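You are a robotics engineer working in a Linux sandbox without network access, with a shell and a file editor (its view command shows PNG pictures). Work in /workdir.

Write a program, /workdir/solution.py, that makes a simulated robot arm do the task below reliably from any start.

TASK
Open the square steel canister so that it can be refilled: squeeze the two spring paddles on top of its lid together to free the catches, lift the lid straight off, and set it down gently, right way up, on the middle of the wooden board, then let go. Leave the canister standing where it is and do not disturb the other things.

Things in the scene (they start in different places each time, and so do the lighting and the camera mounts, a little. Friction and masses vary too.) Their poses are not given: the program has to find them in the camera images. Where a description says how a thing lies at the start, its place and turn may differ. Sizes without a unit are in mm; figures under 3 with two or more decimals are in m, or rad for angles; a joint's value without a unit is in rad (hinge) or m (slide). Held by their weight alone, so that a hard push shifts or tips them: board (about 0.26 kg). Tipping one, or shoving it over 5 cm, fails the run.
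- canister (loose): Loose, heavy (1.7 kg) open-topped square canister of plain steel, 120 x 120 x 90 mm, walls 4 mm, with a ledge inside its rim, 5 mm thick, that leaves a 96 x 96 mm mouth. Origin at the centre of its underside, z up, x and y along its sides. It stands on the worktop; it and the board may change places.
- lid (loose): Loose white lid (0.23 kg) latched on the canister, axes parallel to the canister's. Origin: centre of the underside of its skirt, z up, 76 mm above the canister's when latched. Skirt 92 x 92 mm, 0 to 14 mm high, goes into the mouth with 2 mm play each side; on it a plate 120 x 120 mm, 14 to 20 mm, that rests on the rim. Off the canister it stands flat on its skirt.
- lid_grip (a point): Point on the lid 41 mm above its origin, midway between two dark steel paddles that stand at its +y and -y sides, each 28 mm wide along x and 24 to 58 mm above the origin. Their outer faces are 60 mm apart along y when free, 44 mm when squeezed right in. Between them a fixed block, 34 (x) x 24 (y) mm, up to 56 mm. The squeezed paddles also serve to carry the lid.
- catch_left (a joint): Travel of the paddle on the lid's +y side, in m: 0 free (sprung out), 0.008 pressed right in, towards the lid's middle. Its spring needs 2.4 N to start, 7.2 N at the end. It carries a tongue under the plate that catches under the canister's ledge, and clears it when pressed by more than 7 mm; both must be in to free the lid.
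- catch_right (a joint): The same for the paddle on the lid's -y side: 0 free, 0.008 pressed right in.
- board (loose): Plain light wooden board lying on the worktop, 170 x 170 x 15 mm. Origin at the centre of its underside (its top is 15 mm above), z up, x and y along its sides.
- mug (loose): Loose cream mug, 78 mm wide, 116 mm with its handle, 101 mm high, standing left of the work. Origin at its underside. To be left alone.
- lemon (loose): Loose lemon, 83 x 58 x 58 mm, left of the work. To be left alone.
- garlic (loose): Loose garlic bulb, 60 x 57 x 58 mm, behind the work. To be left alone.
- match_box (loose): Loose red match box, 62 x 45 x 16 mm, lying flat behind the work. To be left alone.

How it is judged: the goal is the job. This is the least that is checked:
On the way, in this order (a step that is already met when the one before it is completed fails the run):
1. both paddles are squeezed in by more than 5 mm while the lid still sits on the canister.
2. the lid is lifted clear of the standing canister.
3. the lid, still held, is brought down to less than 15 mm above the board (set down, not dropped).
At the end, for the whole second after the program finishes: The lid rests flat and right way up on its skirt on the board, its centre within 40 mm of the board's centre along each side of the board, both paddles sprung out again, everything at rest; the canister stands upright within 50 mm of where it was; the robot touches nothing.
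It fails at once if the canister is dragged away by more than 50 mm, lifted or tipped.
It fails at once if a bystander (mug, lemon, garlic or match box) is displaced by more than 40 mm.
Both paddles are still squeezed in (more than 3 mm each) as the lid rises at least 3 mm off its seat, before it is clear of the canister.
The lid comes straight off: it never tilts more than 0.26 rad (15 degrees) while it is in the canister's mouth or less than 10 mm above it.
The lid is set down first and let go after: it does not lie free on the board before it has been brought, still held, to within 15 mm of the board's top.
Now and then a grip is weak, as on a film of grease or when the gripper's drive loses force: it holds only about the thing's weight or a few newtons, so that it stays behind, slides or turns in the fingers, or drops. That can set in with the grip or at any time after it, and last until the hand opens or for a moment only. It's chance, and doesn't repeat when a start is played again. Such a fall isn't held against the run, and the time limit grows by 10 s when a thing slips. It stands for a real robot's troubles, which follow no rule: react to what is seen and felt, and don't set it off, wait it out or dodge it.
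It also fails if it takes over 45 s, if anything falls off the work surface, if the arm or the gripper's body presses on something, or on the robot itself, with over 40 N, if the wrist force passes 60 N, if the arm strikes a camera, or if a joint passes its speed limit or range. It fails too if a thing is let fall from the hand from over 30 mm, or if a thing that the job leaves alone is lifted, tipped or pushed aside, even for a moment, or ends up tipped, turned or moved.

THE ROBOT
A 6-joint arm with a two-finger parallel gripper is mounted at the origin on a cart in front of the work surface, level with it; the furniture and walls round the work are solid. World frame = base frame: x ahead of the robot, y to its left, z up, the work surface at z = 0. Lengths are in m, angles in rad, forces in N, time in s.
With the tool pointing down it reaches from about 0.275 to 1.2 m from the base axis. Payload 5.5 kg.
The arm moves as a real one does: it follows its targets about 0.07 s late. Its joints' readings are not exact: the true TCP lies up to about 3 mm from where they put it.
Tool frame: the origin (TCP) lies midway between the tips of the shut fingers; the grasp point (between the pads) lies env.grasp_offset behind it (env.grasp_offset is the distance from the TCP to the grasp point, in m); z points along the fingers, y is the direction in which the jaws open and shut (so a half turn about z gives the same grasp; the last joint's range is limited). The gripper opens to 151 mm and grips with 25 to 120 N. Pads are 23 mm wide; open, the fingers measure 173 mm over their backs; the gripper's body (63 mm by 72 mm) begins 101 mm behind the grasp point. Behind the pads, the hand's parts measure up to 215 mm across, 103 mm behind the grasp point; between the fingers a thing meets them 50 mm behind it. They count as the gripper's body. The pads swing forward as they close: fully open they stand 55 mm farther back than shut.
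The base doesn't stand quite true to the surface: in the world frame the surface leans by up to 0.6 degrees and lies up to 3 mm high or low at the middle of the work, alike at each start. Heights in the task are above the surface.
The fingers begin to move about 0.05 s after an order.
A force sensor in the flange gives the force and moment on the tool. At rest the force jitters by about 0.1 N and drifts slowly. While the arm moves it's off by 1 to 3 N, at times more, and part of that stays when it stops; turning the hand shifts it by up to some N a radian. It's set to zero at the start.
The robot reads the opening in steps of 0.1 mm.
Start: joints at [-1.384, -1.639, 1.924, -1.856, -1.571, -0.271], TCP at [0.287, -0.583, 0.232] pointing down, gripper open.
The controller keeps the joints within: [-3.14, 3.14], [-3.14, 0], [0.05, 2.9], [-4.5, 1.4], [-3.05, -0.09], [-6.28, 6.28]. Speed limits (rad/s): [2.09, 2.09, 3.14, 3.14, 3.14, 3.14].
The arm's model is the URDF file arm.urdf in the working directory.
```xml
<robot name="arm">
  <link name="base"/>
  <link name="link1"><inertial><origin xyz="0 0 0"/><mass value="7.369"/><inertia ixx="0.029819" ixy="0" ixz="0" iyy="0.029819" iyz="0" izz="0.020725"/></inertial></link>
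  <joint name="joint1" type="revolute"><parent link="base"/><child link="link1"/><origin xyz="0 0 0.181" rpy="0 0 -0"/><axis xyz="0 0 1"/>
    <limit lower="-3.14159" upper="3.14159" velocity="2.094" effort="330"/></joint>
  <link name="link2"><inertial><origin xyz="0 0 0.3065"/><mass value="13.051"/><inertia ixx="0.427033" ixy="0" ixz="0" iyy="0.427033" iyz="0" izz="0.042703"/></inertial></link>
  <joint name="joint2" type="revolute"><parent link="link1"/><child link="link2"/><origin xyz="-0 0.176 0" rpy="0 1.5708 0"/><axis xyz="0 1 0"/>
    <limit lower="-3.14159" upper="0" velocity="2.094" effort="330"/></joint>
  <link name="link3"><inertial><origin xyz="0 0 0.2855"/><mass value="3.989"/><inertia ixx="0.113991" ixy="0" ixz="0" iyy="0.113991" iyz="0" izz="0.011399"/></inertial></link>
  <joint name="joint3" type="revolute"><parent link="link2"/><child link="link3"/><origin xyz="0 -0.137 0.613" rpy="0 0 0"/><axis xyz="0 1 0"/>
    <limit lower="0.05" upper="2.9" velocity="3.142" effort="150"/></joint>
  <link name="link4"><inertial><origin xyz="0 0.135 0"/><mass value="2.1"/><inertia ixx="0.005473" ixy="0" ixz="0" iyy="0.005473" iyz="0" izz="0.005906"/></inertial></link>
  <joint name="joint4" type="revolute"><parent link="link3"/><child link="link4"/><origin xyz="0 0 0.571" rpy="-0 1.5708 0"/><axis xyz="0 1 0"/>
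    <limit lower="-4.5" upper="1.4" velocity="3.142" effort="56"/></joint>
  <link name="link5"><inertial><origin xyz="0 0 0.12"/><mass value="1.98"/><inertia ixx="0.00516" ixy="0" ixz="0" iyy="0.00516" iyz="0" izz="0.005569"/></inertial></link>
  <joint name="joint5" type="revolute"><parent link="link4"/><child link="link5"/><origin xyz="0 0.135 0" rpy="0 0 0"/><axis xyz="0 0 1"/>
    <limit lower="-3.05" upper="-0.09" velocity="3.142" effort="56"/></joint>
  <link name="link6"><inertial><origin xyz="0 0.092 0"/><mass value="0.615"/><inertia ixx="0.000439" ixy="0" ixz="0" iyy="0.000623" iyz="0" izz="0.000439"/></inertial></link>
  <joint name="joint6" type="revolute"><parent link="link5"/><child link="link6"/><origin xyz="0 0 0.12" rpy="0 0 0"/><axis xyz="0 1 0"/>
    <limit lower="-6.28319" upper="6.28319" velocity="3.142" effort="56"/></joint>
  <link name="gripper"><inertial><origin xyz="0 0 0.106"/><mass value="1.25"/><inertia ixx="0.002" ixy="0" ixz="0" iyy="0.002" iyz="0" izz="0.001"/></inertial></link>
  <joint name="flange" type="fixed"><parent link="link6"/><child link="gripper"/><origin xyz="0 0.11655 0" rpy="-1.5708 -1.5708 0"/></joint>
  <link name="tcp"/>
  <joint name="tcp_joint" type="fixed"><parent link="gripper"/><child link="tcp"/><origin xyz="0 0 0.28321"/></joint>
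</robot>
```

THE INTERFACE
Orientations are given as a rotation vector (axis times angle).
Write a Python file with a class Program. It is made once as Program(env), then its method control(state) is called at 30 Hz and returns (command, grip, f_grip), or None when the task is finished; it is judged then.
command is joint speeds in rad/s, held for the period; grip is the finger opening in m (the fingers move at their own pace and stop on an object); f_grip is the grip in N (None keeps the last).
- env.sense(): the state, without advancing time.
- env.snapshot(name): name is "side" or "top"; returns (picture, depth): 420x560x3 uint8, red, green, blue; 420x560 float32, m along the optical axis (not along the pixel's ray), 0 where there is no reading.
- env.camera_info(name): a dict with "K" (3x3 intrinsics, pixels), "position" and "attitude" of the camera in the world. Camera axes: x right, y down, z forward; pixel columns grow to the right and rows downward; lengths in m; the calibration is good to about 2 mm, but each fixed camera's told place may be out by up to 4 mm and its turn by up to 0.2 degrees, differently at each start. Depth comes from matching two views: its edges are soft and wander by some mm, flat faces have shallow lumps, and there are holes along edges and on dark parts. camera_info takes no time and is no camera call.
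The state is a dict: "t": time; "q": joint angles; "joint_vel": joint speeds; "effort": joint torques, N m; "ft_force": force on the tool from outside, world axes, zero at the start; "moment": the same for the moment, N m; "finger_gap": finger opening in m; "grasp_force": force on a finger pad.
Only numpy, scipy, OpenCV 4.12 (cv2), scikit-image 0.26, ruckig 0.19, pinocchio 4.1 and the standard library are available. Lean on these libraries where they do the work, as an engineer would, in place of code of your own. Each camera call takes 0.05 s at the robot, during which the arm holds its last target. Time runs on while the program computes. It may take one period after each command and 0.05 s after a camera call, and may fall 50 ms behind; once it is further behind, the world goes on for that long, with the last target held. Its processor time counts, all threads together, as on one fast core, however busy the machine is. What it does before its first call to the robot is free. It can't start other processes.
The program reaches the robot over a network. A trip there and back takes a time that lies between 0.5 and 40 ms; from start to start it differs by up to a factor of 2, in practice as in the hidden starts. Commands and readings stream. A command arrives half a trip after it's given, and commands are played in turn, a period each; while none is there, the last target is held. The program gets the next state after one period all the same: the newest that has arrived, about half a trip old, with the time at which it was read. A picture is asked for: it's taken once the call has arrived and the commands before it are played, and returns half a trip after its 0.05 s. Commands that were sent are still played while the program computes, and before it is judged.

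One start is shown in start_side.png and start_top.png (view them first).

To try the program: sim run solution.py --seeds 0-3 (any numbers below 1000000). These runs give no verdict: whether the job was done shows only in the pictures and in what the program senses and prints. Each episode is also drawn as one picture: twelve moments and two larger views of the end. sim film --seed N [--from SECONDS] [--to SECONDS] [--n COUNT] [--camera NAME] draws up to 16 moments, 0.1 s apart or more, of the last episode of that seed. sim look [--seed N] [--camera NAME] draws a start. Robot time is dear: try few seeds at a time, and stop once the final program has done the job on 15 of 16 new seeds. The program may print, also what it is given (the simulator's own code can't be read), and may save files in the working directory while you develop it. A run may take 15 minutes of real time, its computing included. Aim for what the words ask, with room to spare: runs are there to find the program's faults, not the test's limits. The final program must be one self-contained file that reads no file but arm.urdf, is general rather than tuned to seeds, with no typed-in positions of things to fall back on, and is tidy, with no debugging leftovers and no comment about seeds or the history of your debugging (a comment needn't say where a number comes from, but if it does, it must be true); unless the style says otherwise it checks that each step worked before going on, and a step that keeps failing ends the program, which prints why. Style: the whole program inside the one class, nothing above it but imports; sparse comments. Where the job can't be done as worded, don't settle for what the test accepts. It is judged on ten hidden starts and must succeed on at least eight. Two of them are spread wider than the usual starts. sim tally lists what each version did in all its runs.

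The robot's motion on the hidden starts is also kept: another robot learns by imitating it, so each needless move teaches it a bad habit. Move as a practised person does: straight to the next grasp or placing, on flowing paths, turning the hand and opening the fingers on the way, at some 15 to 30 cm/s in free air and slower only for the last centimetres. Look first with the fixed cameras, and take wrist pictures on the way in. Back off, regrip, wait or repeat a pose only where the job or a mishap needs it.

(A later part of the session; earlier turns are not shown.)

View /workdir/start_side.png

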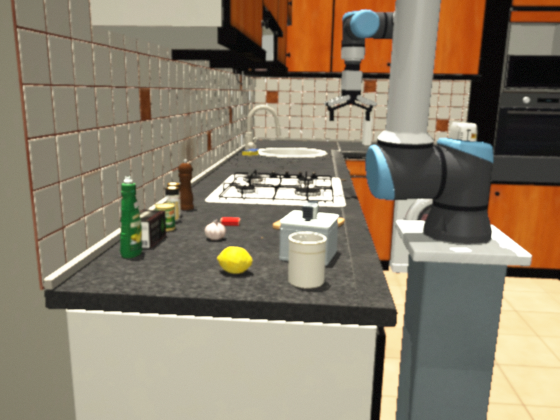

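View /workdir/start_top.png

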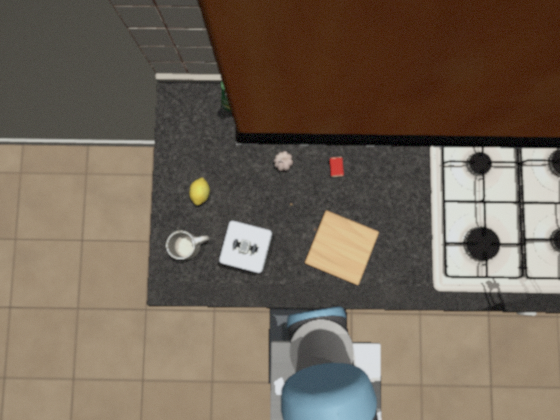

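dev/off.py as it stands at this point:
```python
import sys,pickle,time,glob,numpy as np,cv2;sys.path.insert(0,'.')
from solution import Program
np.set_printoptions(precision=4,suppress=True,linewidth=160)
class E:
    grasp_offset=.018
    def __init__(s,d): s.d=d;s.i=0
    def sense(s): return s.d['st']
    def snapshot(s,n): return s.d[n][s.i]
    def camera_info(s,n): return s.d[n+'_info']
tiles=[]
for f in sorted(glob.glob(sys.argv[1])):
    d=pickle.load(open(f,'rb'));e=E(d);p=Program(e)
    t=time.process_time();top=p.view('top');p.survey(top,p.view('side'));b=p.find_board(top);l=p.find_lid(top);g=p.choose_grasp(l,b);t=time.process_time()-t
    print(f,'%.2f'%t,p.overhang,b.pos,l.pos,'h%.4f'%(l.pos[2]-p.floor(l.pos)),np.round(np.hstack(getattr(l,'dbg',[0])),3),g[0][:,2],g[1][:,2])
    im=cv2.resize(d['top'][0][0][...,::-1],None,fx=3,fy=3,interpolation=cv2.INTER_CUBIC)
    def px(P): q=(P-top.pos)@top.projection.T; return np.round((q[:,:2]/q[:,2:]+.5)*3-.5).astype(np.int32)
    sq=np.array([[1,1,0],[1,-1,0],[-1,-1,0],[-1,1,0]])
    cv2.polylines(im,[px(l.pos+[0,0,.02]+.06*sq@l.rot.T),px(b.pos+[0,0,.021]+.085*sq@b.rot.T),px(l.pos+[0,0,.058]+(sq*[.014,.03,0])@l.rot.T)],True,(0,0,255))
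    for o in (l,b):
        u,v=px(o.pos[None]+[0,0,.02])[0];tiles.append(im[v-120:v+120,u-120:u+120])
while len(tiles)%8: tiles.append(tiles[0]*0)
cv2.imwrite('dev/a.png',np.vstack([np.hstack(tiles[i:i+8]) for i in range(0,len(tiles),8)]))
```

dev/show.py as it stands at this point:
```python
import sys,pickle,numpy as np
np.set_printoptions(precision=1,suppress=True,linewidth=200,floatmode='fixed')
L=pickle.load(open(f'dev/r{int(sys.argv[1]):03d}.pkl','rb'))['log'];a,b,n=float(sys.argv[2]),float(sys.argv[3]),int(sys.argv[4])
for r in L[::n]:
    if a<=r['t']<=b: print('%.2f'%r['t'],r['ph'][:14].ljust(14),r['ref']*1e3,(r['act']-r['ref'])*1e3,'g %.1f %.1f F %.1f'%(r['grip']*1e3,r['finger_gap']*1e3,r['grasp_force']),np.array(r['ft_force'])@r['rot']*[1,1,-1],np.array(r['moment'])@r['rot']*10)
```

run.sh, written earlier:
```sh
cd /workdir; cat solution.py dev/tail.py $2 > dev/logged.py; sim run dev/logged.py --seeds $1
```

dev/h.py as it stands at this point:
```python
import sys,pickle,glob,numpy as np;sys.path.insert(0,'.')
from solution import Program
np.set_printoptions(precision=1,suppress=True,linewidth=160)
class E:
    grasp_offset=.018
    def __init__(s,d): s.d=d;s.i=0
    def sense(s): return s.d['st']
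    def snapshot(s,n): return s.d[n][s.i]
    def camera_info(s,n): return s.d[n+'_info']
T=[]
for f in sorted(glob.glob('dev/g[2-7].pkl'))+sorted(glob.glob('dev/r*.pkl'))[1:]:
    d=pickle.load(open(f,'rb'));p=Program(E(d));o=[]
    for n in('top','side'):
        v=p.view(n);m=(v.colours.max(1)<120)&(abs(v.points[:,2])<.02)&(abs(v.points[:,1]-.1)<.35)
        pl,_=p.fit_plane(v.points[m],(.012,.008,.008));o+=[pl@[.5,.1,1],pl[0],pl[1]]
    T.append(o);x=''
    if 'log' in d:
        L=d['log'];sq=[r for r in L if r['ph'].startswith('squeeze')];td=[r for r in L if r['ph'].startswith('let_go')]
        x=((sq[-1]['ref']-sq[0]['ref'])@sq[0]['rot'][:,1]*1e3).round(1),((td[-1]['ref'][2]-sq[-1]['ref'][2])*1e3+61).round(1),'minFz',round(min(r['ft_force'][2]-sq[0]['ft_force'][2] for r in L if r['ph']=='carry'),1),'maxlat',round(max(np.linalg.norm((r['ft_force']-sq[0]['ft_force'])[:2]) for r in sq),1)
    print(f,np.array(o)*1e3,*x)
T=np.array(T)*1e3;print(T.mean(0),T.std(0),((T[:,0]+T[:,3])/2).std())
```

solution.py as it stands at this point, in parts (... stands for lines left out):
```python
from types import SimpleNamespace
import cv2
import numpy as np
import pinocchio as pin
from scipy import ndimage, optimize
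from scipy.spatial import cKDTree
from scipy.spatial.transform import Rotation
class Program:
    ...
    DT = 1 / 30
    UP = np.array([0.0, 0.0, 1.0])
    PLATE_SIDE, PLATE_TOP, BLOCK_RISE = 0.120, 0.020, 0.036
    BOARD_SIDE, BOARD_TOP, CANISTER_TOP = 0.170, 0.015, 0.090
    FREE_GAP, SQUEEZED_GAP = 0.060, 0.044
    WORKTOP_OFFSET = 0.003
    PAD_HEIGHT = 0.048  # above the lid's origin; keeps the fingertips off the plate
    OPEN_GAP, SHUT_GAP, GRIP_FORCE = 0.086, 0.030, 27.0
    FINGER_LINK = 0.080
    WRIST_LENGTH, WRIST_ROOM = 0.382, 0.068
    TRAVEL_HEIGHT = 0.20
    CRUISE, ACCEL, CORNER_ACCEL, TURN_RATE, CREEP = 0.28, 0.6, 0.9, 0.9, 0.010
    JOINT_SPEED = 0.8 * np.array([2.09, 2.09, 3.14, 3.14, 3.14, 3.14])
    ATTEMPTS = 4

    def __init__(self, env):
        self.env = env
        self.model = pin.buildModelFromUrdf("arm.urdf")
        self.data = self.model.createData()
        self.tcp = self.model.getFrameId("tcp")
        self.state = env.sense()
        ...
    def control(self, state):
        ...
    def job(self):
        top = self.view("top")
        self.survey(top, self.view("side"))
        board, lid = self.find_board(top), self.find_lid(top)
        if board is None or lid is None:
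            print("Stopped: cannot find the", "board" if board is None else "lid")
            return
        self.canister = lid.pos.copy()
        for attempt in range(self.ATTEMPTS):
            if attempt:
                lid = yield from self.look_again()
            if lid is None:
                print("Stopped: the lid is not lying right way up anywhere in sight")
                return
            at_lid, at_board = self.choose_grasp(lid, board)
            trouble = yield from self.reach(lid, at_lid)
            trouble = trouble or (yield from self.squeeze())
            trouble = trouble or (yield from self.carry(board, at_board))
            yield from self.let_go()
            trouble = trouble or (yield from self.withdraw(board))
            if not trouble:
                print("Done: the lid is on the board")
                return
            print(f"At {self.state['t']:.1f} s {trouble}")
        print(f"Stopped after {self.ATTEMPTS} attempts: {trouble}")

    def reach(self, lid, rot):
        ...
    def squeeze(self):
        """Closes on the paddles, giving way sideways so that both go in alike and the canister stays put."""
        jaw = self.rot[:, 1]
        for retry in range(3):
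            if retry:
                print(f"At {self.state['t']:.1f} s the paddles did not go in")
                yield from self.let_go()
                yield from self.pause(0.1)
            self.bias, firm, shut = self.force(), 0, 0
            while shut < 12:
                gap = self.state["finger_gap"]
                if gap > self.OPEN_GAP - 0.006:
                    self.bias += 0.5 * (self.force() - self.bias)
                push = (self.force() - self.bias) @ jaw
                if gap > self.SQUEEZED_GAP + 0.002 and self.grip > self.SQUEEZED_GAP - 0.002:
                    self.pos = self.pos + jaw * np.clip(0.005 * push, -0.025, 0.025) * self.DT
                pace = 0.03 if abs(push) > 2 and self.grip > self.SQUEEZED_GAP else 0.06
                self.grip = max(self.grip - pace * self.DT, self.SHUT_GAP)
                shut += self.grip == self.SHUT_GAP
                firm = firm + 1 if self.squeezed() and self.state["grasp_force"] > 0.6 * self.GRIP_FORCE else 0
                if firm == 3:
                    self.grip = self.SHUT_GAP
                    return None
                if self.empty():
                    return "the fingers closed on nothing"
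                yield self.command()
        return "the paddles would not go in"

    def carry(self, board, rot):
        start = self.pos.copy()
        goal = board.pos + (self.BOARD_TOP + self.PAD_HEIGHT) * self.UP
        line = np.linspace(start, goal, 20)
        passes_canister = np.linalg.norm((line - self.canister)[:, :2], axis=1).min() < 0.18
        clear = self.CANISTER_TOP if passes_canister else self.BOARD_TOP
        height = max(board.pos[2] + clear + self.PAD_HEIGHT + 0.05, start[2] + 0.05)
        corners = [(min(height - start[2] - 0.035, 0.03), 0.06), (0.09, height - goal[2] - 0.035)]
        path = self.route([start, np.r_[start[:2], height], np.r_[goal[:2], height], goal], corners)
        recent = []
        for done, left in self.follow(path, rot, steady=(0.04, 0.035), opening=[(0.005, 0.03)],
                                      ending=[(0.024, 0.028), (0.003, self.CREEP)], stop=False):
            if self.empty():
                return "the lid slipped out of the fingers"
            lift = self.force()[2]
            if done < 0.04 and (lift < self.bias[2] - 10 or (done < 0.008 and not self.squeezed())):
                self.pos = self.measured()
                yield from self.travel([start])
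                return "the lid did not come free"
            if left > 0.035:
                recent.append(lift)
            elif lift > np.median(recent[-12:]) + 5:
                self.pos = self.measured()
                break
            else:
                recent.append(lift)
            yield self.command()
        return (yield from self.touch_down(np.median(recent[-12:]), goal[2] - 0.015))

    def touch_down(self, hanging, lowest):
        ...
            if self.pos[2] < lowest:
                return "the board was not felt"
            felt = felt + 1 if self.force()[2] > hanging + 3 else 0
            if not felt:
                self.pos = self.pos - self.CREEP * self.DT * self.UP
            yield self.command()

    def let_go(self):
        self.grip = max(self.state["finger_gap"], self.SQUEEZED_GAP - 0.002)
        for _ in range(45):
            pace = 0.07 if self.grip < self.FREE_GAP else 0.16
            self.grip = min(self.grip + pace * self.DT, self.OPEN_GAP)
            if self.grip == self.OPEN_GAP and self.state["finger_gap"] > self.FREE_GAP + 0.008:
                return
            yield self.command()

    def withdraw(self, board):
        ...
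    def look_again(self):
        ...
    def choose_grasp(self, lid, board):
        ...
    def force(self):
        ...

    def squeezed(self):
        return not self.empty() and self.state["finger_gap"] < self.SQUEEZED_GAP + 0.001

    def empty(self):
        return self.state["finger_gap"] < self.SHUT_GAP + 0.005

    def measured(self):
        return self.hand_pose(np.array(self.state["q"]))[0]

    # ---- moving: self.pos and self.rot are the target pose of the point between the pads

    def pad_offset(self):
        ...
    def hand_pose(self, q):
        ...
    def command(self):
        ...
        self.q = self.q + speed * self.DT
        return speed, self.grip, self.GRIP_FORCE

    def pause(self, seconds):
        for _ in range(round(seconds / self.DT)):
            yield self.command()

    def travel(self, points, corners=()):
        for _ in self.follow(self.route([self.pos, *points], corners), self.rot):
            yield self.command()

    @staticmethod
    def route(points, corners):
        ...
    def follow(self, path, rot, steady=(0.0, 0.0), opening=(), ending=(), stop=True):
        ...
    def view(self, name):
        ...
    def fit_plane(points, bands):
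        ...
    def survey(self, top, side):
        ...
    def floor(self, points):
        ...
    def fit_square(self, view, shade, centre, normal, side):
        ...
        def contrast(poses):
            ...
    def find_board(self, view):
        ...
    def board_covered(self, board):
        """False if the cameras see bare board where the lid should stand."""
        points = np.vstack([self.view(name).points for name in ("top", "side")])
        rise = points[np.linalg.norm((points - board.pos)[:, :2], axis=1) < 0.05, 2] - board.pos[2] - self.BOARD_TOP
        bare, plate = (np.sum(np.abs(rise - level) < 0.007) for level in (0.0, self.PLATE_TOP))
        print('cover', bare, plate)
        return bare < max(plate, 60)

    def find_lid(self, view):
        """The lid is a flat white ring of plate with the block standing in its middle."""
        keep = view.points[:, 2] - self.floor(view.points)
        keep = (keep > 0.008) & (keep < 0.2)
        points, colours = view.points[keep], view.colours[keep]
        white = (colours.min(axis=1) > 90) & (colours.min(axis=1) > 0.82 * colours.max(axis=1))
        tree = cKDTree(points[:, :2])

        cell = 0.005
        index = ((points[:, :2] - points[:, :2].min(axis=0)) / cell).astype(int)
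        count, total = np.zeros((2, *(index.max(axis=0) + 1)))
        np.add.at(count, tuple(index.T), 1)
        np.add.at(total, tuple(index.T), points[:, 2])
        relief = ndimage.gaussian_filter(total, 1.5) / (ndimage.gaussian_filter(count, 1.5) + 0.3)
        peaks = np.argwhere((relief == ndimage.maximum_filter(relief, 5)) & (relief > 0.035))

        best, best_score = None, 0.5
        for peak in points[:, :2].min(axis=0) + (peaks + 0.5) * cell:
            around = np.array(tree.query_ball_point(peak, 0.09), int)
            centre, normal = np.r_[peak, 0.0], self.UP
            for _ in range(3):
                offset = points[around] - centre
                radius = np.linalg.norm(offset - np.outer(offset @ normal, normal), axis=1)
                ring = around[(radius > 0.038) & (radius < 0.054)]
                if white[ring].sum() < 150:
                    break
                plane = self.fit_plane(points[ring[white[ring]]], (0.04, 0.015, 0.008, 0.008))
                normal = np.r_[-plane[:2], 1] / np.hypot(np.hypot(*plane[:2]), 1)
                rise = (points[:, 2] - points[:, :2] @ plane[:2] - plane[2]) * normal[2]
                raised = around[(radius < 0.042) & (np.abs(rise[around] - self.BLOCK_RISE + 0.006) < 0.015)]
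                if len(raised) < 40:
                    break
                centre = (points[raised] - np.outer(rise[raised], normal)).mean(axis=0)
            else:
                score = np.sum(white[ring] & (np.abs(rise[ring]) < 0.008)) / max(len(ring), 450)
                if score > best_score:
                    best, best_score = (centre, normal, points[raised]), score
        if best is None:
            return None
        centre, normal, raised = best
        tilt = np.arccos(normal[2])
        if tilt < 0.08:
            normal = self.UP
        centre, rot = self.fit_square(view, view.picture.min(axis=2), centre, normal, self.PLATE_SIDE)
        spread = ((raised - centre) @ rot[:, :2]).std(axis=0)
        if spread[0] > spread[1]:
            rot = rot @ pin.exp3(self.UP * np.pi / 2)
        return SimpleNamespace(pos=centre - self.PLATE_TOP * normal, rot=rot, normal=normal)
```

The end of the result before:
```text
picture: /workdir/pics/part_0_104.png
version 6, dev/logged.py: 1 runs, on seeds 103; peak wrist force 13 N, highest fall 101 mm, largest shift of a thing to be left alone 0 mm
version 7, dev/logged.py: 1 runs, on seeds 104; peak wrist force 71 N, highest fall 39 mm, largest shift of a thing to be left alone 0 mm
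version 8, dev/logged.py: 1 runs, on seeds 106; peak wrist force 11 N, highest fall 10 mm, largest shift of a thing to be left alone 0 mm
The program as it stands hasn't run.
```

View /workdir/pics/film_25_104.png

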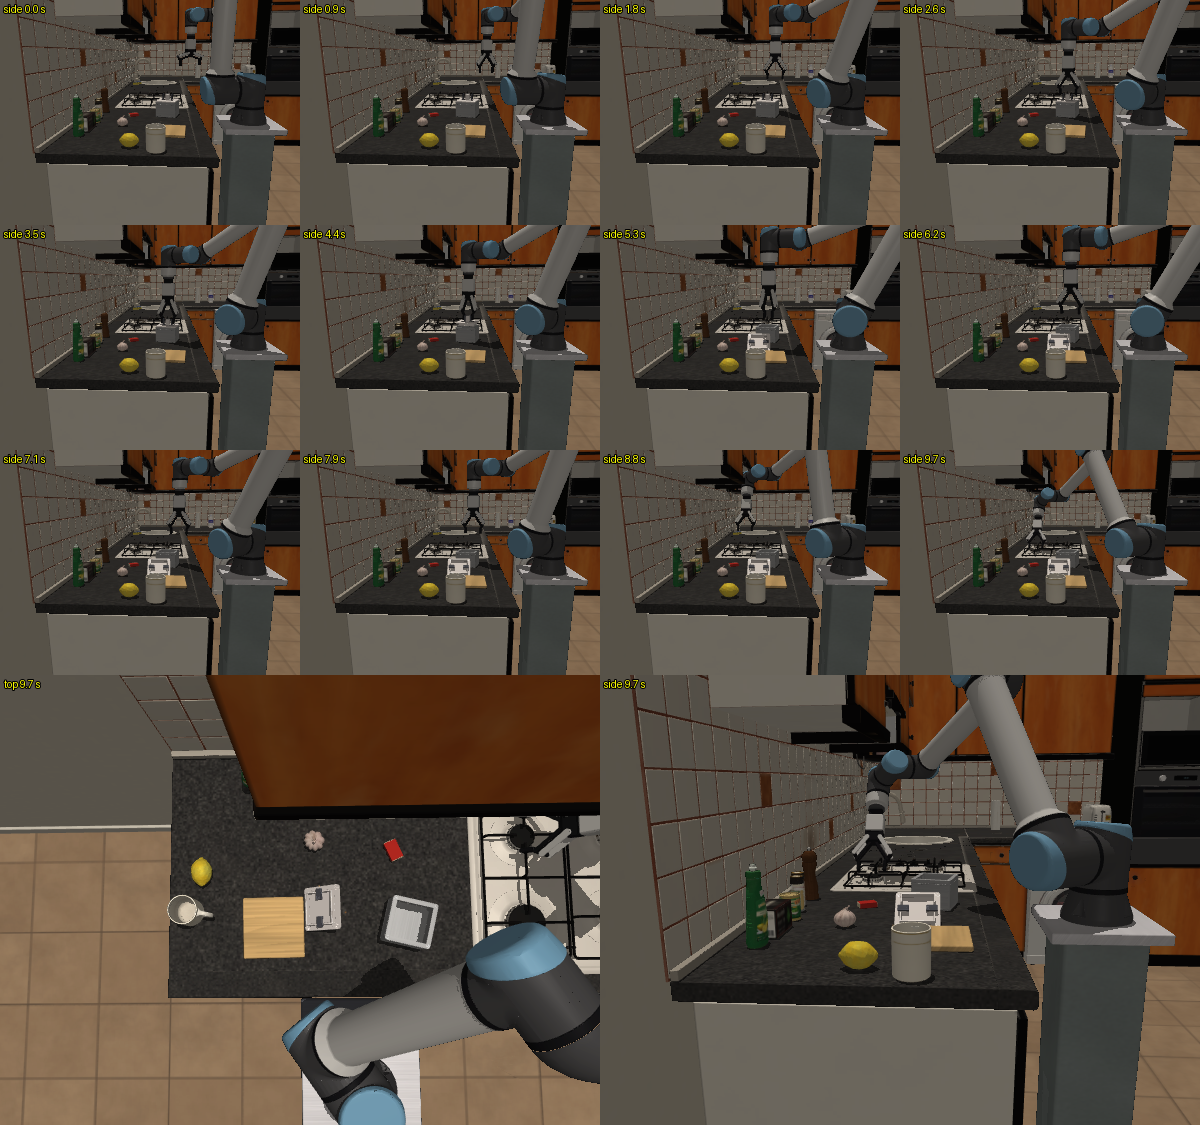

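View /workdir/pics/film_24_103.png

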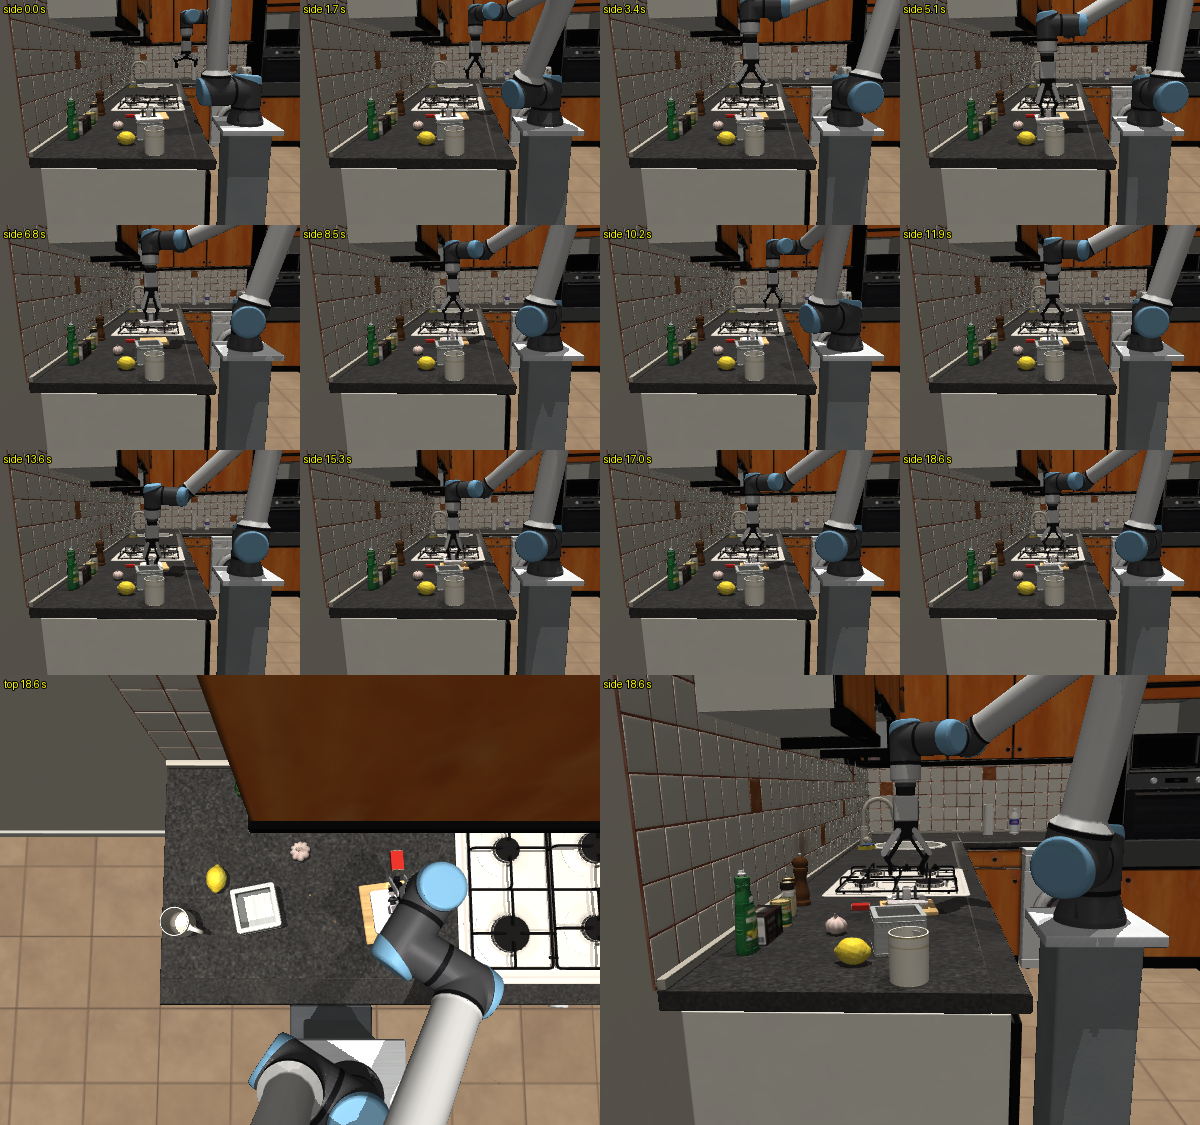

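```bash
cd /workdir; python3 - <<'E'
s=open('solution.py').read()
def rep(a,b):
    global s
    assert a in s,a
    s=s.replace(a,b)
def between(a,b,new):
    global s
    i=s.index(a);j=s.index(b,i);s=s[:i]+new+s[j:]
rep("    ATTEMPTS = 4\n",'''    ATTEMPTS = 5
    NOT_IN, NOT_FREE, SLIPPED = "the paddles did not go in", "the lid did not come free", "the lid slipped out"
''')
between("        for attempt in range(self.ATTEMPTS):","            trouble = trouble or (yield from self.carry",'''        trouble = None
        for _ in range(self.ATTEMPTS):
            if trouble in (self.NOT_IN, self.NOT_FREE):
                yield from self.pause(0.2)
                trouble = None
            else:
                if trouble:
                    lid = yield from self.look_again()
                if lid is None:
                    print("Stopped: the lid is not lying right way up anywhere in sight")
                    return
                at_lid, at_board = self.choose_grasp(lid, board)
                trouble = yield from self.reach(lid, at_lid)
            trouble = trouble or (yield from self.squeeze())
''')
between("        for retry in range(3):","    def carry",'''        self.bias, firm, shut = self.force(), 0, 0
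        while shut < 12:
            gap = self.state["finger_gap"]
            if gap > self.OPEN_GAP - 0.006:
                self.bias += 0.5 * (self.force() - self.bias)
            push = (self.force() - self.bias) @ jaw
            if gap > self.SQUEEZED_GAP + 0.002 and self.grip > self.SQUEEZED_GAP - 0.002:
                self.pos = self.pos + jaw * np.clip(0.005 * push, -0.025, 0.025) * self.DT
            pace = 0.03 if abs(push) > 2 and self.grip > self.SQUEEZED_GAP else 0.06
            self.grip = max(self.grip - pace * self.DT, self.SHUT_GAP)
            shut += self.grip == self.SHUT_GAP
            firm = firm + 1 if self.squeezed() and self.state["grasp_force"] > 0.6 * self.GRIP_FORCE else 0
            if firm == 3:
                self.grip = self.SHUT_GAP
                return None
            if self.empty():
                return "the fingers closed on nothing"
            yield self.command()
        return self.NOT_IN

''')
between("        recent = []","    def let_go",'''        recent, last = [], start
        for done, left in self.follow(path, rot, steady=(0.04, 0.035), opening=[(0.005, 0.03)],
                                      ending=[(0.024, 0.028), (0.003, self.CREEP)], stop=False):
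            if self.empty():
                yield from self.brake(self.pos - last)
                return self.SLIPPED
            lift = self.force()[2]
            if done < 0.04 and (lift < self.bias[2] - 10 or (done < 0.008 and not self.squeezed())):
                self.pos = self.measured()
                yield from self.travel([start])
                return self.NOT_FREE
            if left < 0.035 and lift > np.median(recent[-12:]) + 5:
                self.pos = self.measured()
                break
            recent.append(lift)
            last = self.pos
            yield self.command()
        return (yield from self.touch_down(np.median(recent[-12:]), goal[2]))

    def touch_down(self, hanging, expected):
        """Creeps down until the board takes the lid's weight; a lid that touches early is pressed flat."""
        felt = 0
        while felt < 2:
            if self.empty():
                return self.SLIPPED
            if self.pos[2] < expected - 0.018:
                return "the board was not felt"
            needed = 10 if self.pos[2] > expected + 0.005 else 3
            felt = felt + 1 if self.force()[2] > hanging + needed else 0
            if not felt:
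                self.pos = self.pos - self.CREEP * self.DT * self.UP
            yield self.command()

''')
rep('''    def travel(self''','''    def brake(self, step):
        """Runs out the last step smoothly, but goes no lower."""
        step[2] = max(step[2], 0.0)
        for share in np.linspace(0.85, 0.0, 7):
            yield self.command()
            self.pos = self.pos + share * step

    def travel(self''')
rep("        print('cover', bare, plate)\n","")
rep("(colours.min(axis=1) > 90) & (colours.min(axis=1) > 0.82 * colours.max(axis=1))","(colours.min(axis=1) > 70) & (colours.min(axis=1) > 0.78 * colours.max(axis=1))")
rep("query_ball_point(peak, 0.09)","query_ball_point(peak, 0.12)")
between("                score = np.sum(white[ring]","        if best is None",'''                plate = white & (np.abs(rise) < 0.008)
                score = plate[ring].sum() / max(len(ring), 450)
                beyond = plate[around[(radius > 0.092) & (radius < 0.104)]].sum() / 800
                core = around[radius < 0.010]
                block = len(core) > 10 and abs(np.median(rise[core]) - self.BLOCK_RISE) < 0.009
                narrow, wide = np.sqrt(np.linalg.eigvalsh(np.cov(points[raised, :2].T)))
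                if score>.4: print('   cand',centre.round(3),'%.2f beyond %.2f'%(score,beyond),np.median(rise[core]).round(3),block,'%.2f'%(wide/narrow))
                if score > best_score and beyond < 0.4 and block and wide > 1.25 * narrow and normal[2] > 0.7:
                    best, best_score = (centre, normal, points[raised]), score
''')
open('solution.py','w').write(s)
E
OMP_NUM_THREADS=1 python3 dev/off.py 'dev/r*.pkl' | cut -c1-120 | awk '/cand/{if($0!=p)print;p=$0;next}{print $1,$2}'
python3 - <<'E'
import sys,pickle;sys.path.insert(0,'.')
from solution import Program
class E:
    grasp_offset=.018;i=0
    def __init__(s,d): s.d=d
    def sense(s): return s.d['st']
    def snapshot(s,n): return s.d[n][s.i]
    def camera_info(s,n): return s.d[n+'_info']
for k in (15,16):
    e=E(pickle.load(open(f'dev/r0{k}.pkl','rb')));p=Program(e);p.survey(p.view('top'),p.view('side'))
    for e.i in (1,2): print(k,e.i,p.find_lid(p.view('top')) is not None)
E
```

```text
   cand [0.492 0.274 0.098] 0.99 beyond 0.00 0.036 True 1.73
   cand [ 0.677 -0.444  0.019] 0.46 beyond 0.13 0.018 False 1.18
dev/r000.pkl 0.30
   cand [0.492 0.274 0.098] 0.99 beyond 0.00 0.036 True 1.73
   cand [ 0.677 -0.444  0.019] 0.46 beyond 0.13 0.018 False 1.18
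dev/r001.pkl 0.26
   cand [ 0.442 -0.437  0.02 ] 0.41 beyond 0.26 0.023 False 1.06
   cand [ 0.498 -0.189  0.1  ] 0.99 beyond 0.00 0.036 True 2.20
   cand [ 0.68  -0.451  0.019] 0.43 beyond 0.14 0.021 False 1.18
dev/r002.pkl 0.33
   cand [ 0.456 -0.436  0.02 ] 0.42 beyond 0.22 0.021 False 1.16
   cand [ 0.489 -0.061  0.098] 0.99 beyond 0.00 0.032 True 1.66
   cand [ 0.686 -0.443  0.016] 0.44 beyond 0.12 0.022 False 1.14
dev/r003.pkl 0.32
   cand [0.564 0.275 0.098] 0.97 beyond 0.00 0.036 True 1.96
dev/r004.pkl 0.19
   cand [ 0.391 -0.459  0.027] 0.42 beyond 0.10 0.009 False 6.45
   cand [ 0.443 -0.406  0.025] 0.58 beyond 0.16 0.018 False 2.86
   cand [ 0.47  -0.194  0.099] 0.99 beyond 0.00 0.039 True 1.58
dev/r005.pkl 0.21
   cand [ 0.402 -0.216  0.099] 0.96 beyond 0.00 0.035 True 1.91
   cand [ 0.445 -0.436  0.02 ] 0.40 beyond 0.24 0.023 False 1.06
dev/r006.pkl 0.18
   cand [ 0.401 -0.201  0.1  ] 0.97 beyond 0.00 0.034 True 2.18
   cand [ 0.411 -0.452  0.024] 0.44 beyond 0.10 0.021 False 1.23
   cand [ 0.681 -0.445  0.019] 0.42 beyond 0.12 0.019 False 1.39
dev/r007.pkl 0.19
   cand [ 0.404 -0.462  0.023] 0.54 beyond 0.04 0.021 False 1.30
   cand [ 0.445 -0.406  0.02 ] 0.64 beyond 0.04 0.022 False 4.13
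   cand [ 0.485 -0.465  0.022] 0.58 beyond 0.02 0.015 False 3.76
   cand [ 0.508 -0.108  0.097] 0.98 beyond 0.00 0.036 True 1.75
dev/r008.pkl 0.29
   cand [0.432 0.211 0.098] 0.96 beyond 0.00 0.035 True 1.85
   cand [ 0.444 -0.423  0.02 ] 0.41 beyond 0.12 0.023 False 1.18
   cand [ 0.676 -0.455  0.018] 0.44 beyond 0.10 0.022 False 1.13
   cand [ 0.681 -0.454  0.018] 0.55 beyond 0.12 0.02 False 1.15
dev/r009.pkl 0.29
   cand [ 0.445 -0.427  0.016] 0.42 beyond 0.24 0.027 False 1.09
   cand [0.506 0.265 0.096] 0.98 beyond 0.00 0.034 True 2.16
dev/r010.pkl 0.22
   cand [ 0.442 -0.131  0.098] 0.98 beyond 0.00 0.037 True 1.87
   cand [ 0.674 -0.454  0.016] 0.68 beyond 0.20 0.023 False 1.03
   cand [ 0.675 -0.453  0.016] 0.65 beyond 0.19 0.022 False 1.06
dev/r011.pkl 0.20
   cand [ 0.445 -0.42   0.021] 0.41 beyond 0.19 0.025 False 1.12
   cand [ 0.527 -0.041  0.098] 0.97 beyond 0.00 0.036 True 1.94
dev/r012.pkl 0.18
   cand [ 0.438 -0.435  0.023] 0.45 beyond 0.22 0.02 False 1.29
   cand [0.453 0.239 0.099] 0.97 beyond 0.00 0.037 True 2.28
   cand [0.487 0.22  0.088] 0.45 beyond 0.00 0.011 False 2.04
   cand [ 0.673 -0.451  0.016] 0.46 beyond 0.21 0.022 False 1.16
dev/r013.pkl 0.21
   cand [ 0.434 -0.431  0.024] 0.41 beyond 0.18 0.02 False 1.36
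   cand [ 0.472 -0.461  0.025] 0.40 beyond 0.08 0.017 False 1.41
   cand [ 0.514 -0.009  0.098] 0.98 beyond 0.00 0.036 True 2.13
   cand [ 0.682 -0.451  0.02 ] 0.46 beyond 0.17 0.018 False 1.06
dev/r014.pkl 0.33
   cand [ 0.445 -0.427  0.016] 0.42 beyond 0.24 0.027 False 1.09
   cand [0.506 0.265 0.096] 0.98 beyond 0.00 0.034 True 2.16
dev/r015.pkl 0.24
   cand [ 0.438 -0.435  0.023] 0.45 beyond 0.22 0.02 False 1.29
   cand [0.453 0.239 0.099] 0.97 beyond 0.00 0.037 True 2.28
   cand [0.487 0.22  0.088] 0.45 beyond 0.00 0.011 False 2.04
   cand [ 0.673 -0.451  0.016] 0.46 beyond 0.21 0.022 False 1.16
dev/r016.pkl 0.27
   cand [ 0.484 -0.065  0.026] 0.59 beyond 0.00 0.015 False 1.99
   cand [ 0.513 -0.018  0.03 ] 0.97 beyond 0.00 0.035 True 1.82
15 1 True
   cand [ 0.448 -0.427  0.017] 0.41 beyond 0.24 0.026 False 1.13
   cand [ 0.533 -0.105  0.028] 0.40 beyond 0.01 0.018 False 3.49
15 2 False
   cand [0.453 0.237 0.11 ] 0.98 beyond 0.00 0.036 True 2.10
   cand [ 0.683 -0.455  0.016] 0.59 beyond 0.16 0.019 False 1.08
16 1 True
   cand [ 0.427 -0.45   0.025] 0.40 beyond 0.15 0.019 False 1.26
   cand [ 0.443 -0.066  0.037] 0.45 beyond 0.00 0.013 False 3.87
   cand [ 0.441 -0.439  0.022] 0.45 beyond 0.25 0.023 False 1.07
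   cand [ 0.674 -0.453  0.016] 0.47 beyond 0.17 0.022 False 1.03
16 2 False
```

```bash
cd /workdir; python3 - <<'E'
import re
s=open('solution.py').read()
s=re.sub(r".*print\('   cand.*\n","",s); s=re.sub(r" +beyond = .*\n","",s)
s=s.replace(" and beyond < 0.4","").replace("None, 0.5","None, 0.7").replace("self.BLOCK_RISE) < 0.009","self.BLOCK_RISE) < 0.01").replace("(peak, 0.12)","(peak, 0.09)")
s=s.replace("""                plate = white & (np.abs(rise) < 0.008)
                score = plate[ring].sum() / max(len(ring), 450)
""","""                score = np.sum(white[ring] & (np.abs(rise[ring]) < 0.008)) / max(len(ring), 450)
""")
s=s.replace("""        tilt = np.arccos(normal[2])
        if tilt < 0.08:
""","""        if np.arccos(normal[2]) < 0.08:
""")
open('solution.py','w').write(s)
E
cat > dev/i3.py <<'E'

Logged = Program
class Program(Logged):
    def squeeze(s):
        s.n=getattr(s,'n',0)+1
        return (yield from Logged.squeeze(s))
    def carry(s,board,rot):
        s.n=5
        return (yield from Logged.carry(s,SimpleNamespace(pos=board.pos-[0,0,.02]),rot))
    def control(s,state):
        r=Logged.control(s,state)
        if r is not None and getattr(s,'n',0)==1: r=(r[0],max(r[1],.052),r[2])
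        return r
E
sh dev/run.sh 105-105 dev/i3.py
inj(){ (cat dev/inj.py; echo "WHEN='$2';DUR=${3:-0.4}") > dev/i2.py; sh dev/run.sh $1-$1 dev/i2.py | grep -v "printed\|1 run"; }
inj 100 'd1<0.03' 0.25; inj 107 'd0>0.09' 0.25; sim tally | tail -4
```

```text
seed 105: ran (11.18 s, 0.1 s of it while the program computed)
  peaks (forces smoothed over 0.04 s; joint_speed as a share of its limit): {'wrist_N': 31.36, 'joint_speed': 0.27}
  printed:
    board [0.4891 0.1667 0.003 ]
    lid (array([ 0.5267, -0.0405,  0.0781]), array([0., 0., 1.]), array([-0.81, -0.59,  0.  ]))
    At 5.2 s the paddles did not go in
    Done: the lid is on the board
    log 17
seed 105 drawn, picture: /workdir/pics/film_27_105.png
1 run
seed 100: ran (9.22 s, 0.07 s of it while the program computed)
  peaks (forces smoothed over 0.04 s; joint_speed as a share of its limit): {'wrist_N': 57.08, 'joint_speed': 0.36}
    board [ 0.6046  0.2155 -0.0007]
    lid (array([ 0.5119, -0.1109,  0.077 ]), array([0., 0., 1.]), array([-0.79,  0.62,  0.  ]))
    inject 6.0083 [0.597 0.188 0.17 ]
    Done: the lid is on the board
    log 18
seed 100 drawn, picture: /workdir/pics/film_28_100.png
seed 107: ran (11.78 s)
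  peaks (forces smoothed over 0.04 s; joint_speed as a share of its limit): {'wrist_N': 7.11, 'joint_speed': 0.39}
    board [0.405  0.2377 0.0024]
    lid (array([ 0.5159, -0.0101,  0.0779]), array([0., 0., 1.]), array([-0.1 ,  0.99,  0.  ]))
    inject 5.4417 [0.477 0.078 0.19 ]
    At 6.6 s the lid slipped out
    lid None
    lid None
    Stopped: the lid is not lying right way up anywhere in sight
    log 19
seed 107 drawn, picture: /workdir/pics/film_29_107.png
version 9, dev/logged.py: 1 runs, on seeds 105; peak wrist force 31 N, highest fall 0 mm, largest shift of a thing to be left alone 0 mm
version 10, dev/logged.py: 1 runs, on seeds 100; peak wrist force 57 N, highest fall 42 mm, largest shift of a thing to be left alone 0 mm
version 11, dev/logged.py: 1 runs, on seeds 107; peak wrist force 7 N, highest fall 101 mm, largest shift of a thing to be left alone 0 mm
The program as it stands hasn't run.
```

```bash
cd /workdir; python3 dev/show.py 18 5.9 7.6 1
```

View /workdir/pics/film_29_107.png

```text
5.91 carry/carry    [596.8 189.0 169.4] [ -6.6 -23.2  12.5] g 30.0 41.7 F 27.8 [-0.6  1.6 -1.3] [-0.7  8.4 -0.2]
5.94 carry/carry    [598.5 194.8 163.9] [ -6.0 -21.1  14.9] g 30.0 41.7 F 27.8 [0.4 2.6 0.0] [-0.9  8.0 -0.2]
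5.97 carry/carry    [600.0 199.9 157.6] [ -5.3 -18.8  17.3] g 30.0 41.7 F 27.8 [0.1 2.9 0.4] [-1.1  7.8 -0.2]
6.01 carry/carry    [601.3 204.2 150.7] [ -4.6 -16.5  19.5] g 30.0 41.7 F 27.8 [0.2 2.3 0.4] [-1.2  7.5 -0.2]
6.04 carry/carry    [602.3 207.7 143.3] [ -3.9 -14.0  21.5] g 30.0 41.7 F 27.8 [-0.3  2.7  0.8] [-1.2  7.7 -0.2]
6.08 carry/carry    [603.1 210.4 135.7] [ -3.2 -11.5  22.9] g 30.0 42.3 F 21.5 [ 0.2  3.7 -0.3] [-1.4  7.8 -0.1]
6.11 carry/carry    [603.7 212.4 128.2] [-2.6 -9.0 23.5] g 30.0 46.8 F 6.2 [ 0.4  2.5 -0.1] [-1.6  7.6 -0.1]
6.14 carry/carry    [604.1 213.8 121.2] [-1.9 -6.7 23.3] g 30.0 52.0 F 4.6 [0.1 2.9 0.1] [-1.3  7.6 -0.2]
6.17 carry/carry    [604.3 214.6 114.7] [-1.4 -4.7 22.2] g 30.0 57.4 F 3.0 [ 0.3  3.4 -0.9] [-1.4  8.1 -0.3]
6.21 carry/carry    [604.5 215.1 108.9] [-1.0 -3.1 20.6] g 30.0 62.7 F 0.0 [-0.7  3.5  0.0] [-1.3  7.2 -0.3]
6.24 carry/carry    [604.6 215.4 103.7] [-0.7 -1.9 18.7] g 30.0 65.6 F 0.0 [-0.6  2.9  0.1] [-0.8  7.3 -0.3]
6.28 carry/carry    [604.6 215.5  99.2] [-0.5 -1.0 16.6] g 30.0 65.9 F 0.0 [-0.3  3.0 -0.6] [-0.8  7.8 -0.2]
6.31 carry/carry    [604.6 215.5  95.4] [-0.4 -0.4 14.4] g 30.0 66.0 F 0.0 [-0.2  3.1  0.0] [-0.6  8.1 -0.2]
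6.34 carry/carry    [604.6 215.5  92.2] [-0.4 -0.1 12.3] g 30.0 65.4 F 0.0 [ 0.7  2.5 -0.9] [-0.4  8.4 -0.2]
6.38 carry/carry    [604.6 215.5  89.7] [-0.3  0.0 10.1] g 30.0 61.0 F 0.0 [ 1.1  1.8 -0.1] [-0.3  8.6 -0.3]
6.41 carry/carry    [604.6 215.5  87.7] [-0.3  0.1  8.1] g 30.0 55.7 F 0.0 [ 0.7  3.0 -0.7] [-0.3  8.5 -0.2]
6.44 carry/carry    [604.6 215.5  86.2] [-0.3  0.1  6.3] g 30.0 50.4 F 0.0 [ 0.7  3.1 -1.2] [-0.4  8.7 -0.3]
6.47 carry/carry/to [604.6 215.9  90.4] [0.0 0.0 0.0] g 30.0 45.4 F 28.8 [-8.3 18.1 55.0] [-67.4 -23.0   2.8]
6.51 carry/carry/to [604.6 215.9  90.4] [1.9 0.5 0.1] g 30.0 40.2 F 35.7 [-13.9  18.1  69.5] [-72.7 -41.5   3.0]
6.54 let_go         [604.6 215.9  90.4] [3.0 0.7 1.6] g 44.3 34.9 F 25.6 [-12.2  13.0  43.0] [-50.2 -38.7   1.6]
6.58 let_go         [604.6 215.9  90.4] [2.7 0.6 2.9] g 46.7 31.0 F 20.7 [-9.2  8.3 27.5] [-28.5 -30.3   1.6]
6.61 let_go         [604.6 215.9  90.4] [2.5 0.5 3.6] g 49.0 31.1 F 17.4 [-7.3  1.1 19.5] [ -0.8 -22.9   1.3]
6.64 let_go         [604.6 215.9  90.4] [2.4 0.1 3.7] g 51.3 35.6 F 12.7 [-4.2 -2.5 17.7] [ 13.2 -10.1   1.1]
6.67 let_go         [604.6 215.9  90.4] [ 2.2 -0.2  3.6] g 53.7 40.9 F 8.8 [-3.9 -2.2 16.0] [11.4 -7.8  0.7]
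6.71 let_go         [604.6 215.9  90.4] [ 2.0 -0.3  3.4] g 56.0 46.1 F 6.7 [-2.8 -1.6 13.6] [10.0 -4.6  0.4]
6.74 let_go         [604.6 215.9  90.4] [ 1.6 -0.3  3.1] g 58.3 51.2 F 5.9 [-2.0 -1.7 11.7] [ 9.9 -2.7  0.5]
6.78 let_go         [604.6 215.9  90.4] [ 1.5 -0.3  2.9] g 60.7 54.0 F 6.3 [-2.0 -2.8 13.0] [12.7 -3.2  0.6]
6.81 let_go         [604.6 215.9  90.4] [ 1.5 -0.3  2.4] g 66.0 56.3 F 6.3 [-1.8 -2.6 13.0] [13.0 -2.8  0.5]
6.84 let_go         [604.6 215.9  90.4] [ 1.6 -0.2  2.0] g 71.3 58.7 F 6.1 [-2.0 -2.6 12.7] [12.7 -2.7  0.5]
6.88 let_go         [604.6 215.9  90.4] [ 1.5 -0.1  1.7] g 76.7 61.1 F 5.2 [-2.1 -1.9 10.7] [11.0 -1.8  0.5]
6.91 let_go         [604.6 215.9  90.4] [ 1.3 -0.1  1.3] g 82.0 65.7 F 1.8 [-0.2  1.3  4.0] [3.3 4.6 0.2]
6.94 withdraw/trave [604.6 215.9  90.5] [ 0.7 -0.1  0.6] g 86.0 71.0 F 0.1 [0.6 2.7 0.2] [-0.1  8.4 -0.2]
6.97 withdraw/trave [604.6 215.9  90.8] [ 0.3 -0.0 -0.1] g 86.0 76.3 F 0.5 [0.5 1.2 0.1] [ 4.2  8.3 -0.2]
7.01 withdraw/trave [604.6 215.9  91.4] [ 0.1 -0.0 -0.8] g 86.0 81.7 F 0.0 [0.4 2.6 0.1] [-0.5  8.4 -0.1]
7.04 withdraw/trave [604.6 215.9  92.4] [ 0.0 -0.0 -1.9] g 86.0 85.5 F 0.0 [ 0.6  2.2 -0.3] [-0.3  8.4 -0.1]
7.08 withdraw/trave [604.6 215.9  94.1] [-0.1 -0.0 -3.3] g 86.0 85.9 F 0.0 [ 0.9  2.1 -0.6] [-0.2  8.4 -0.2]
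7.11 withdraw/trave [604.6 215.9  96.4] [-0.1 -0.0 -5.1] g 86.0 86.0 F 0.0 [ 0.8  2.0 -0.7] [-0.1  8.6 -0.2]
7.14 withdraw/trave [604.6 215.9  99.4] [-0.2 -0.0 -7.1] g 86.0 86.0 F 0.0 [ 1.1  2.4 -1.3] [-0.2  8.6 -0.2]
7.17 withdraw/trave [604.6 215.9 103.1] [-0.2 -0.0 -9.2] g 86.0 86.0 F 0.0 [ 1.1  2.1 -1.4] [-0.1  8.7 -0.1]
7.21 withdraw/trave [604.6 215.9 107.4] [ -0.3  -0.0 -11.4] g 86.0 86.0 F 0.0 [ 1.2  2.3 -1.7] [-0.1  8.8 -0.2]
7.24 withdraw/trave [604.6 215.9 112.3] [ -0.3  -0.0 -13.5] g 86.0 86.0 F 0.0 [ 1.6  2.2 -1.1] [-0.2  8.9 -0.3]
7.28 withdraw/trave [604.6 215.9 117.7] [ -0.3  -0.0 -15.4] g 86.0 86.0 F 0.0 [ 1.1  2.0 -1.5] [-0.1  8.8 -0.2]
7.31 withdraw/trave [604.6 215.9 123.2] [ -0.3  -0.0 -16.7] g 86.0 86.0 F 0.0 [ 1.5  2.7 -0.7] [-0.2  8.8 -0.2]
7.34 withdraw/trave [604.6 215.9 128.6] [ -0.3  -0.0 -17.2] g 86.0 86.0 F 0.0 [ 1.3  2.7 -2.0] [-0.2  8.7 -0.2]
7.38 withdraw/trave [604.6 215.9 133.5] [ -0.2  -0.0 -16.9] g 86.0 86.0 F 0.0 [ 1.3  2.4 -0.9] [-0.2  8.6 -0.3]
7.41 withdraw/trave [604.6 215.9 137.8] [ -0.1   0.0 -15.8] g 86.0 86.0 F 0.0 [ 0.9  3.5 -1.3] [-0.1  8.3 -0.3]
7.44 withdraw/trave [604.6 215.9 141.5] [ -0.0   0.0 -14.0] g 86.0 86.0 F 0.0 [ 0.5  2.4 -0.3] [-0.1  8.1 -0.3]
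7.47 withdraw/trave [604.6 215.9 144.4] [  0.1   0.0 -11.9] g 86.0 86.0 F 0.0 [0.2 2.9 0.1] [-0.1  8.0 -0.3]
7.51 withdraw/trave [604.6 215.9 146.7] [ 0.2  0.0 -9.7] g 86.0 86.0 F 0.0 [-0.2  2.4  0.6] [-0.2  7.8 -0.2]
7.54 withdraw/trave [604.6 215.9 148.4] [ 0.3  0.0 -7.4] g 86.0 86.0 F 0.0 [0.1 2.8 0.8] [-0.3  7.7 -0.2]
7.58 withdraw/trave [604.6 215.9 149.4] [ 0.3  0.0 -5.3] g 86.0 86.0 F 0.0 [0.6 2.2 0.9] [-0.2  7.8 -0.3]
```

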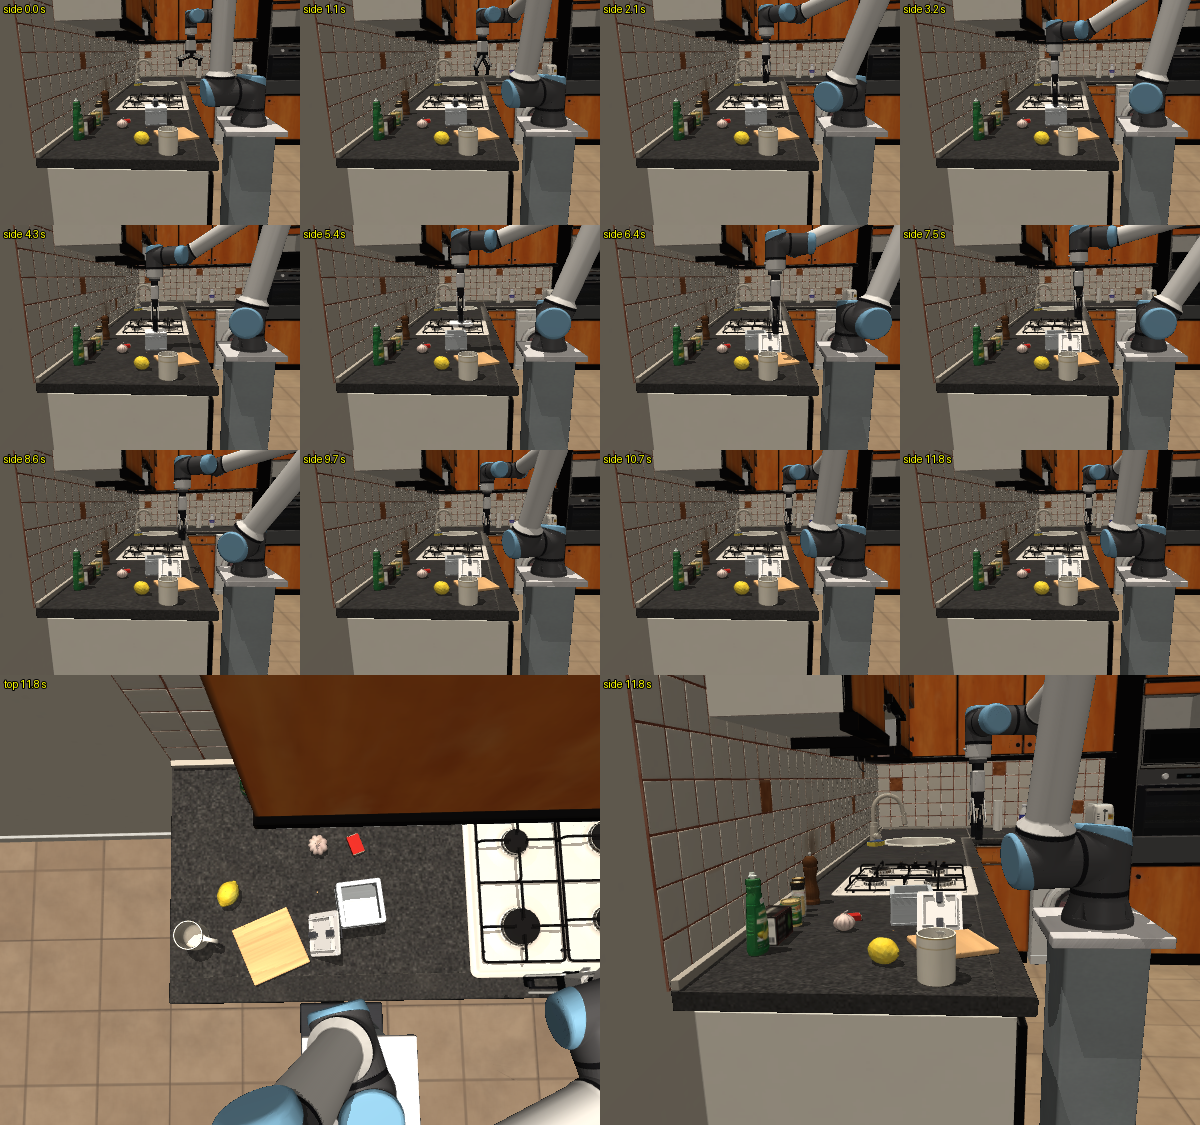

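```bash
cd /workdir; python3 - <<'E'
s=open('solution.py').read()
def rep(a,b):
    global s
    assert a in s,a
    s=s.replace(a,b)
def between(a,b,new):
    global s
    i=s.index(a);j=s.index(b,i);s=s[:i]+new+s[j:]
rep("            if self.empty():\n                yield from self.brake","            if self.lost():\n                yield from self.brake")
rep("            if self.empty():\n                return self.SLIPPED","            if self.lost():\n                return self.SLIPPED")
rep("    def measured(self):",'''    def lost(self):
        return self.empty() or self.state["grasp_force"] < 0.3

    def measured(self):''')
between("    def brake","    def travel",'''    def brake(self, step):
        """Opens the empty hand and runs out the last step, but no lower than the hand is now."""
        self.grip = self.OPEN_GAP
        shares = np.linspace(0.85, 0.0, 7)
        step[2] = max(step[2], (self.measured()[2] - self.pos[2]) / shares.sum(), 0.0)
        for share in shares:
            self.pos = self.pos + share * step
            yield self.command()

''')
rep('max(self.state["finger_gap"], self.SQUEEZED_GAP - 0.002)','max(self.grip, self.state["finger_gap"], self.SQUEEZED_GAP - 0.002)')
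rep("(0.024, 0.028)","(0.027, 0.03)")
open('solution.py','w').write(s)
E
inj(){ (cat dev/inj.py; echo "WHEN='$2';DUR=${3:-0.4}") > dev/i2.py; sh dev/run.sh $1-$1 dev/i2.py | grep -v "printed\|1 run"; }
inj 100 'd1<0.03' 0.25; inj 101 'd1<0.003' 0.2; inj 1 'd0>0.17' 0.25;  sim tally | tail -4
```

```text
seed 100: ran (16.41 s, 0.05 s of it while the program computed)
  peaks (forces smoothed over 0.04 s; joint_speed as a share of its limit): {'wrist_N': 8.52, 'joint_speed': 0.36}
    board [ 0.6046  0.2155 -0.0007]
    lid (array([ 0.5119, -0.1109,  0.077 ]), array([0., 0., 1.]), array([-0.79,  0.62,  0.  ]))
    inject 5.9917 [0.597 0.188 0.17 ]
    At 6.4 s the lid slipped out
    lid (array([0.5957, 0.2209, 0.0148]), array([0., 0., 1.]), array([-0.77,  0.64,  0.  ]))
    Done: the lid is on the board
    log 20
seed 100 drawn, picture: /workdir/pics/film_30_100.png
seed 101: ran (17.33 s)
  peaks (forces smoothed over 0.04 s; joint_speed as a share of its limit): {'wrist_N': 10.36, 'joint_speed': 0.36}
    board [ 0.4481 -0.0897  0.0015]
    lid (array([0.4334, 0.2065, 0.078 ]), array([0., 0., 1.]), array([-0.24,  0.97,  0.  ]))
    inject 6.9083 [ 0.448 -0.087  0.127]
    At 7.3 s the lid slipped out
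    lid (array([ 0.4576, -0.0969,  0.018 ]), array([0., 0., 1.]), array([-0.23,  0.97,  0.  ]))
    Done: the lid is on the board
    log 21
seed 101 drawn, picture: /workdir/pics/film_31_101.png
seed 1: ran (17.62 s, 0.06 s of it while the program computed)
  peaks (forces smoothed over 0.04 s; joint_speed as a share of its limit): {'wrist_N': 8.4, 'joint_speed': 0.4}
    board [ 0.4849 -0.0881  0.0031]
    lid (array([0.4899, 0.2732, 0.0775]), array([0., 0., 1.]), array([-0.81,  0.59,  0.  ]))
    inject 6.7 [0.488 0.096 0.191]
    At 7.1 s the lid slipped out
    lid (array([0.4688, 0.0674, 0.004 ]), array([0., 0., 1.]), array([-0.3 ,  0.95,  0.  ]))
    Done: the lid is on the board
    log 22
seed 1 drawn, picture: /workdir/pics/film_32_1.png
version 12, dev/logged.py: 1 runs, on seeds 100; peak wrist force 8 N, highest fall 57 mm, largest shift of a thing to be left alone 0 mm
version 13, dev/logged.py: 1 runs, on seeds 101; peak wrist force 10 N, highest fall 19 mm, largest shift of a thing to be left alone 0 mm
version 14, dev/logged.py: 1 runs, on seeds 1; peak wrist force 8 N, highest fall 89 mm, largest shift of a thing to be left alone 0 mm
The program as it stands hasn't run.
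```

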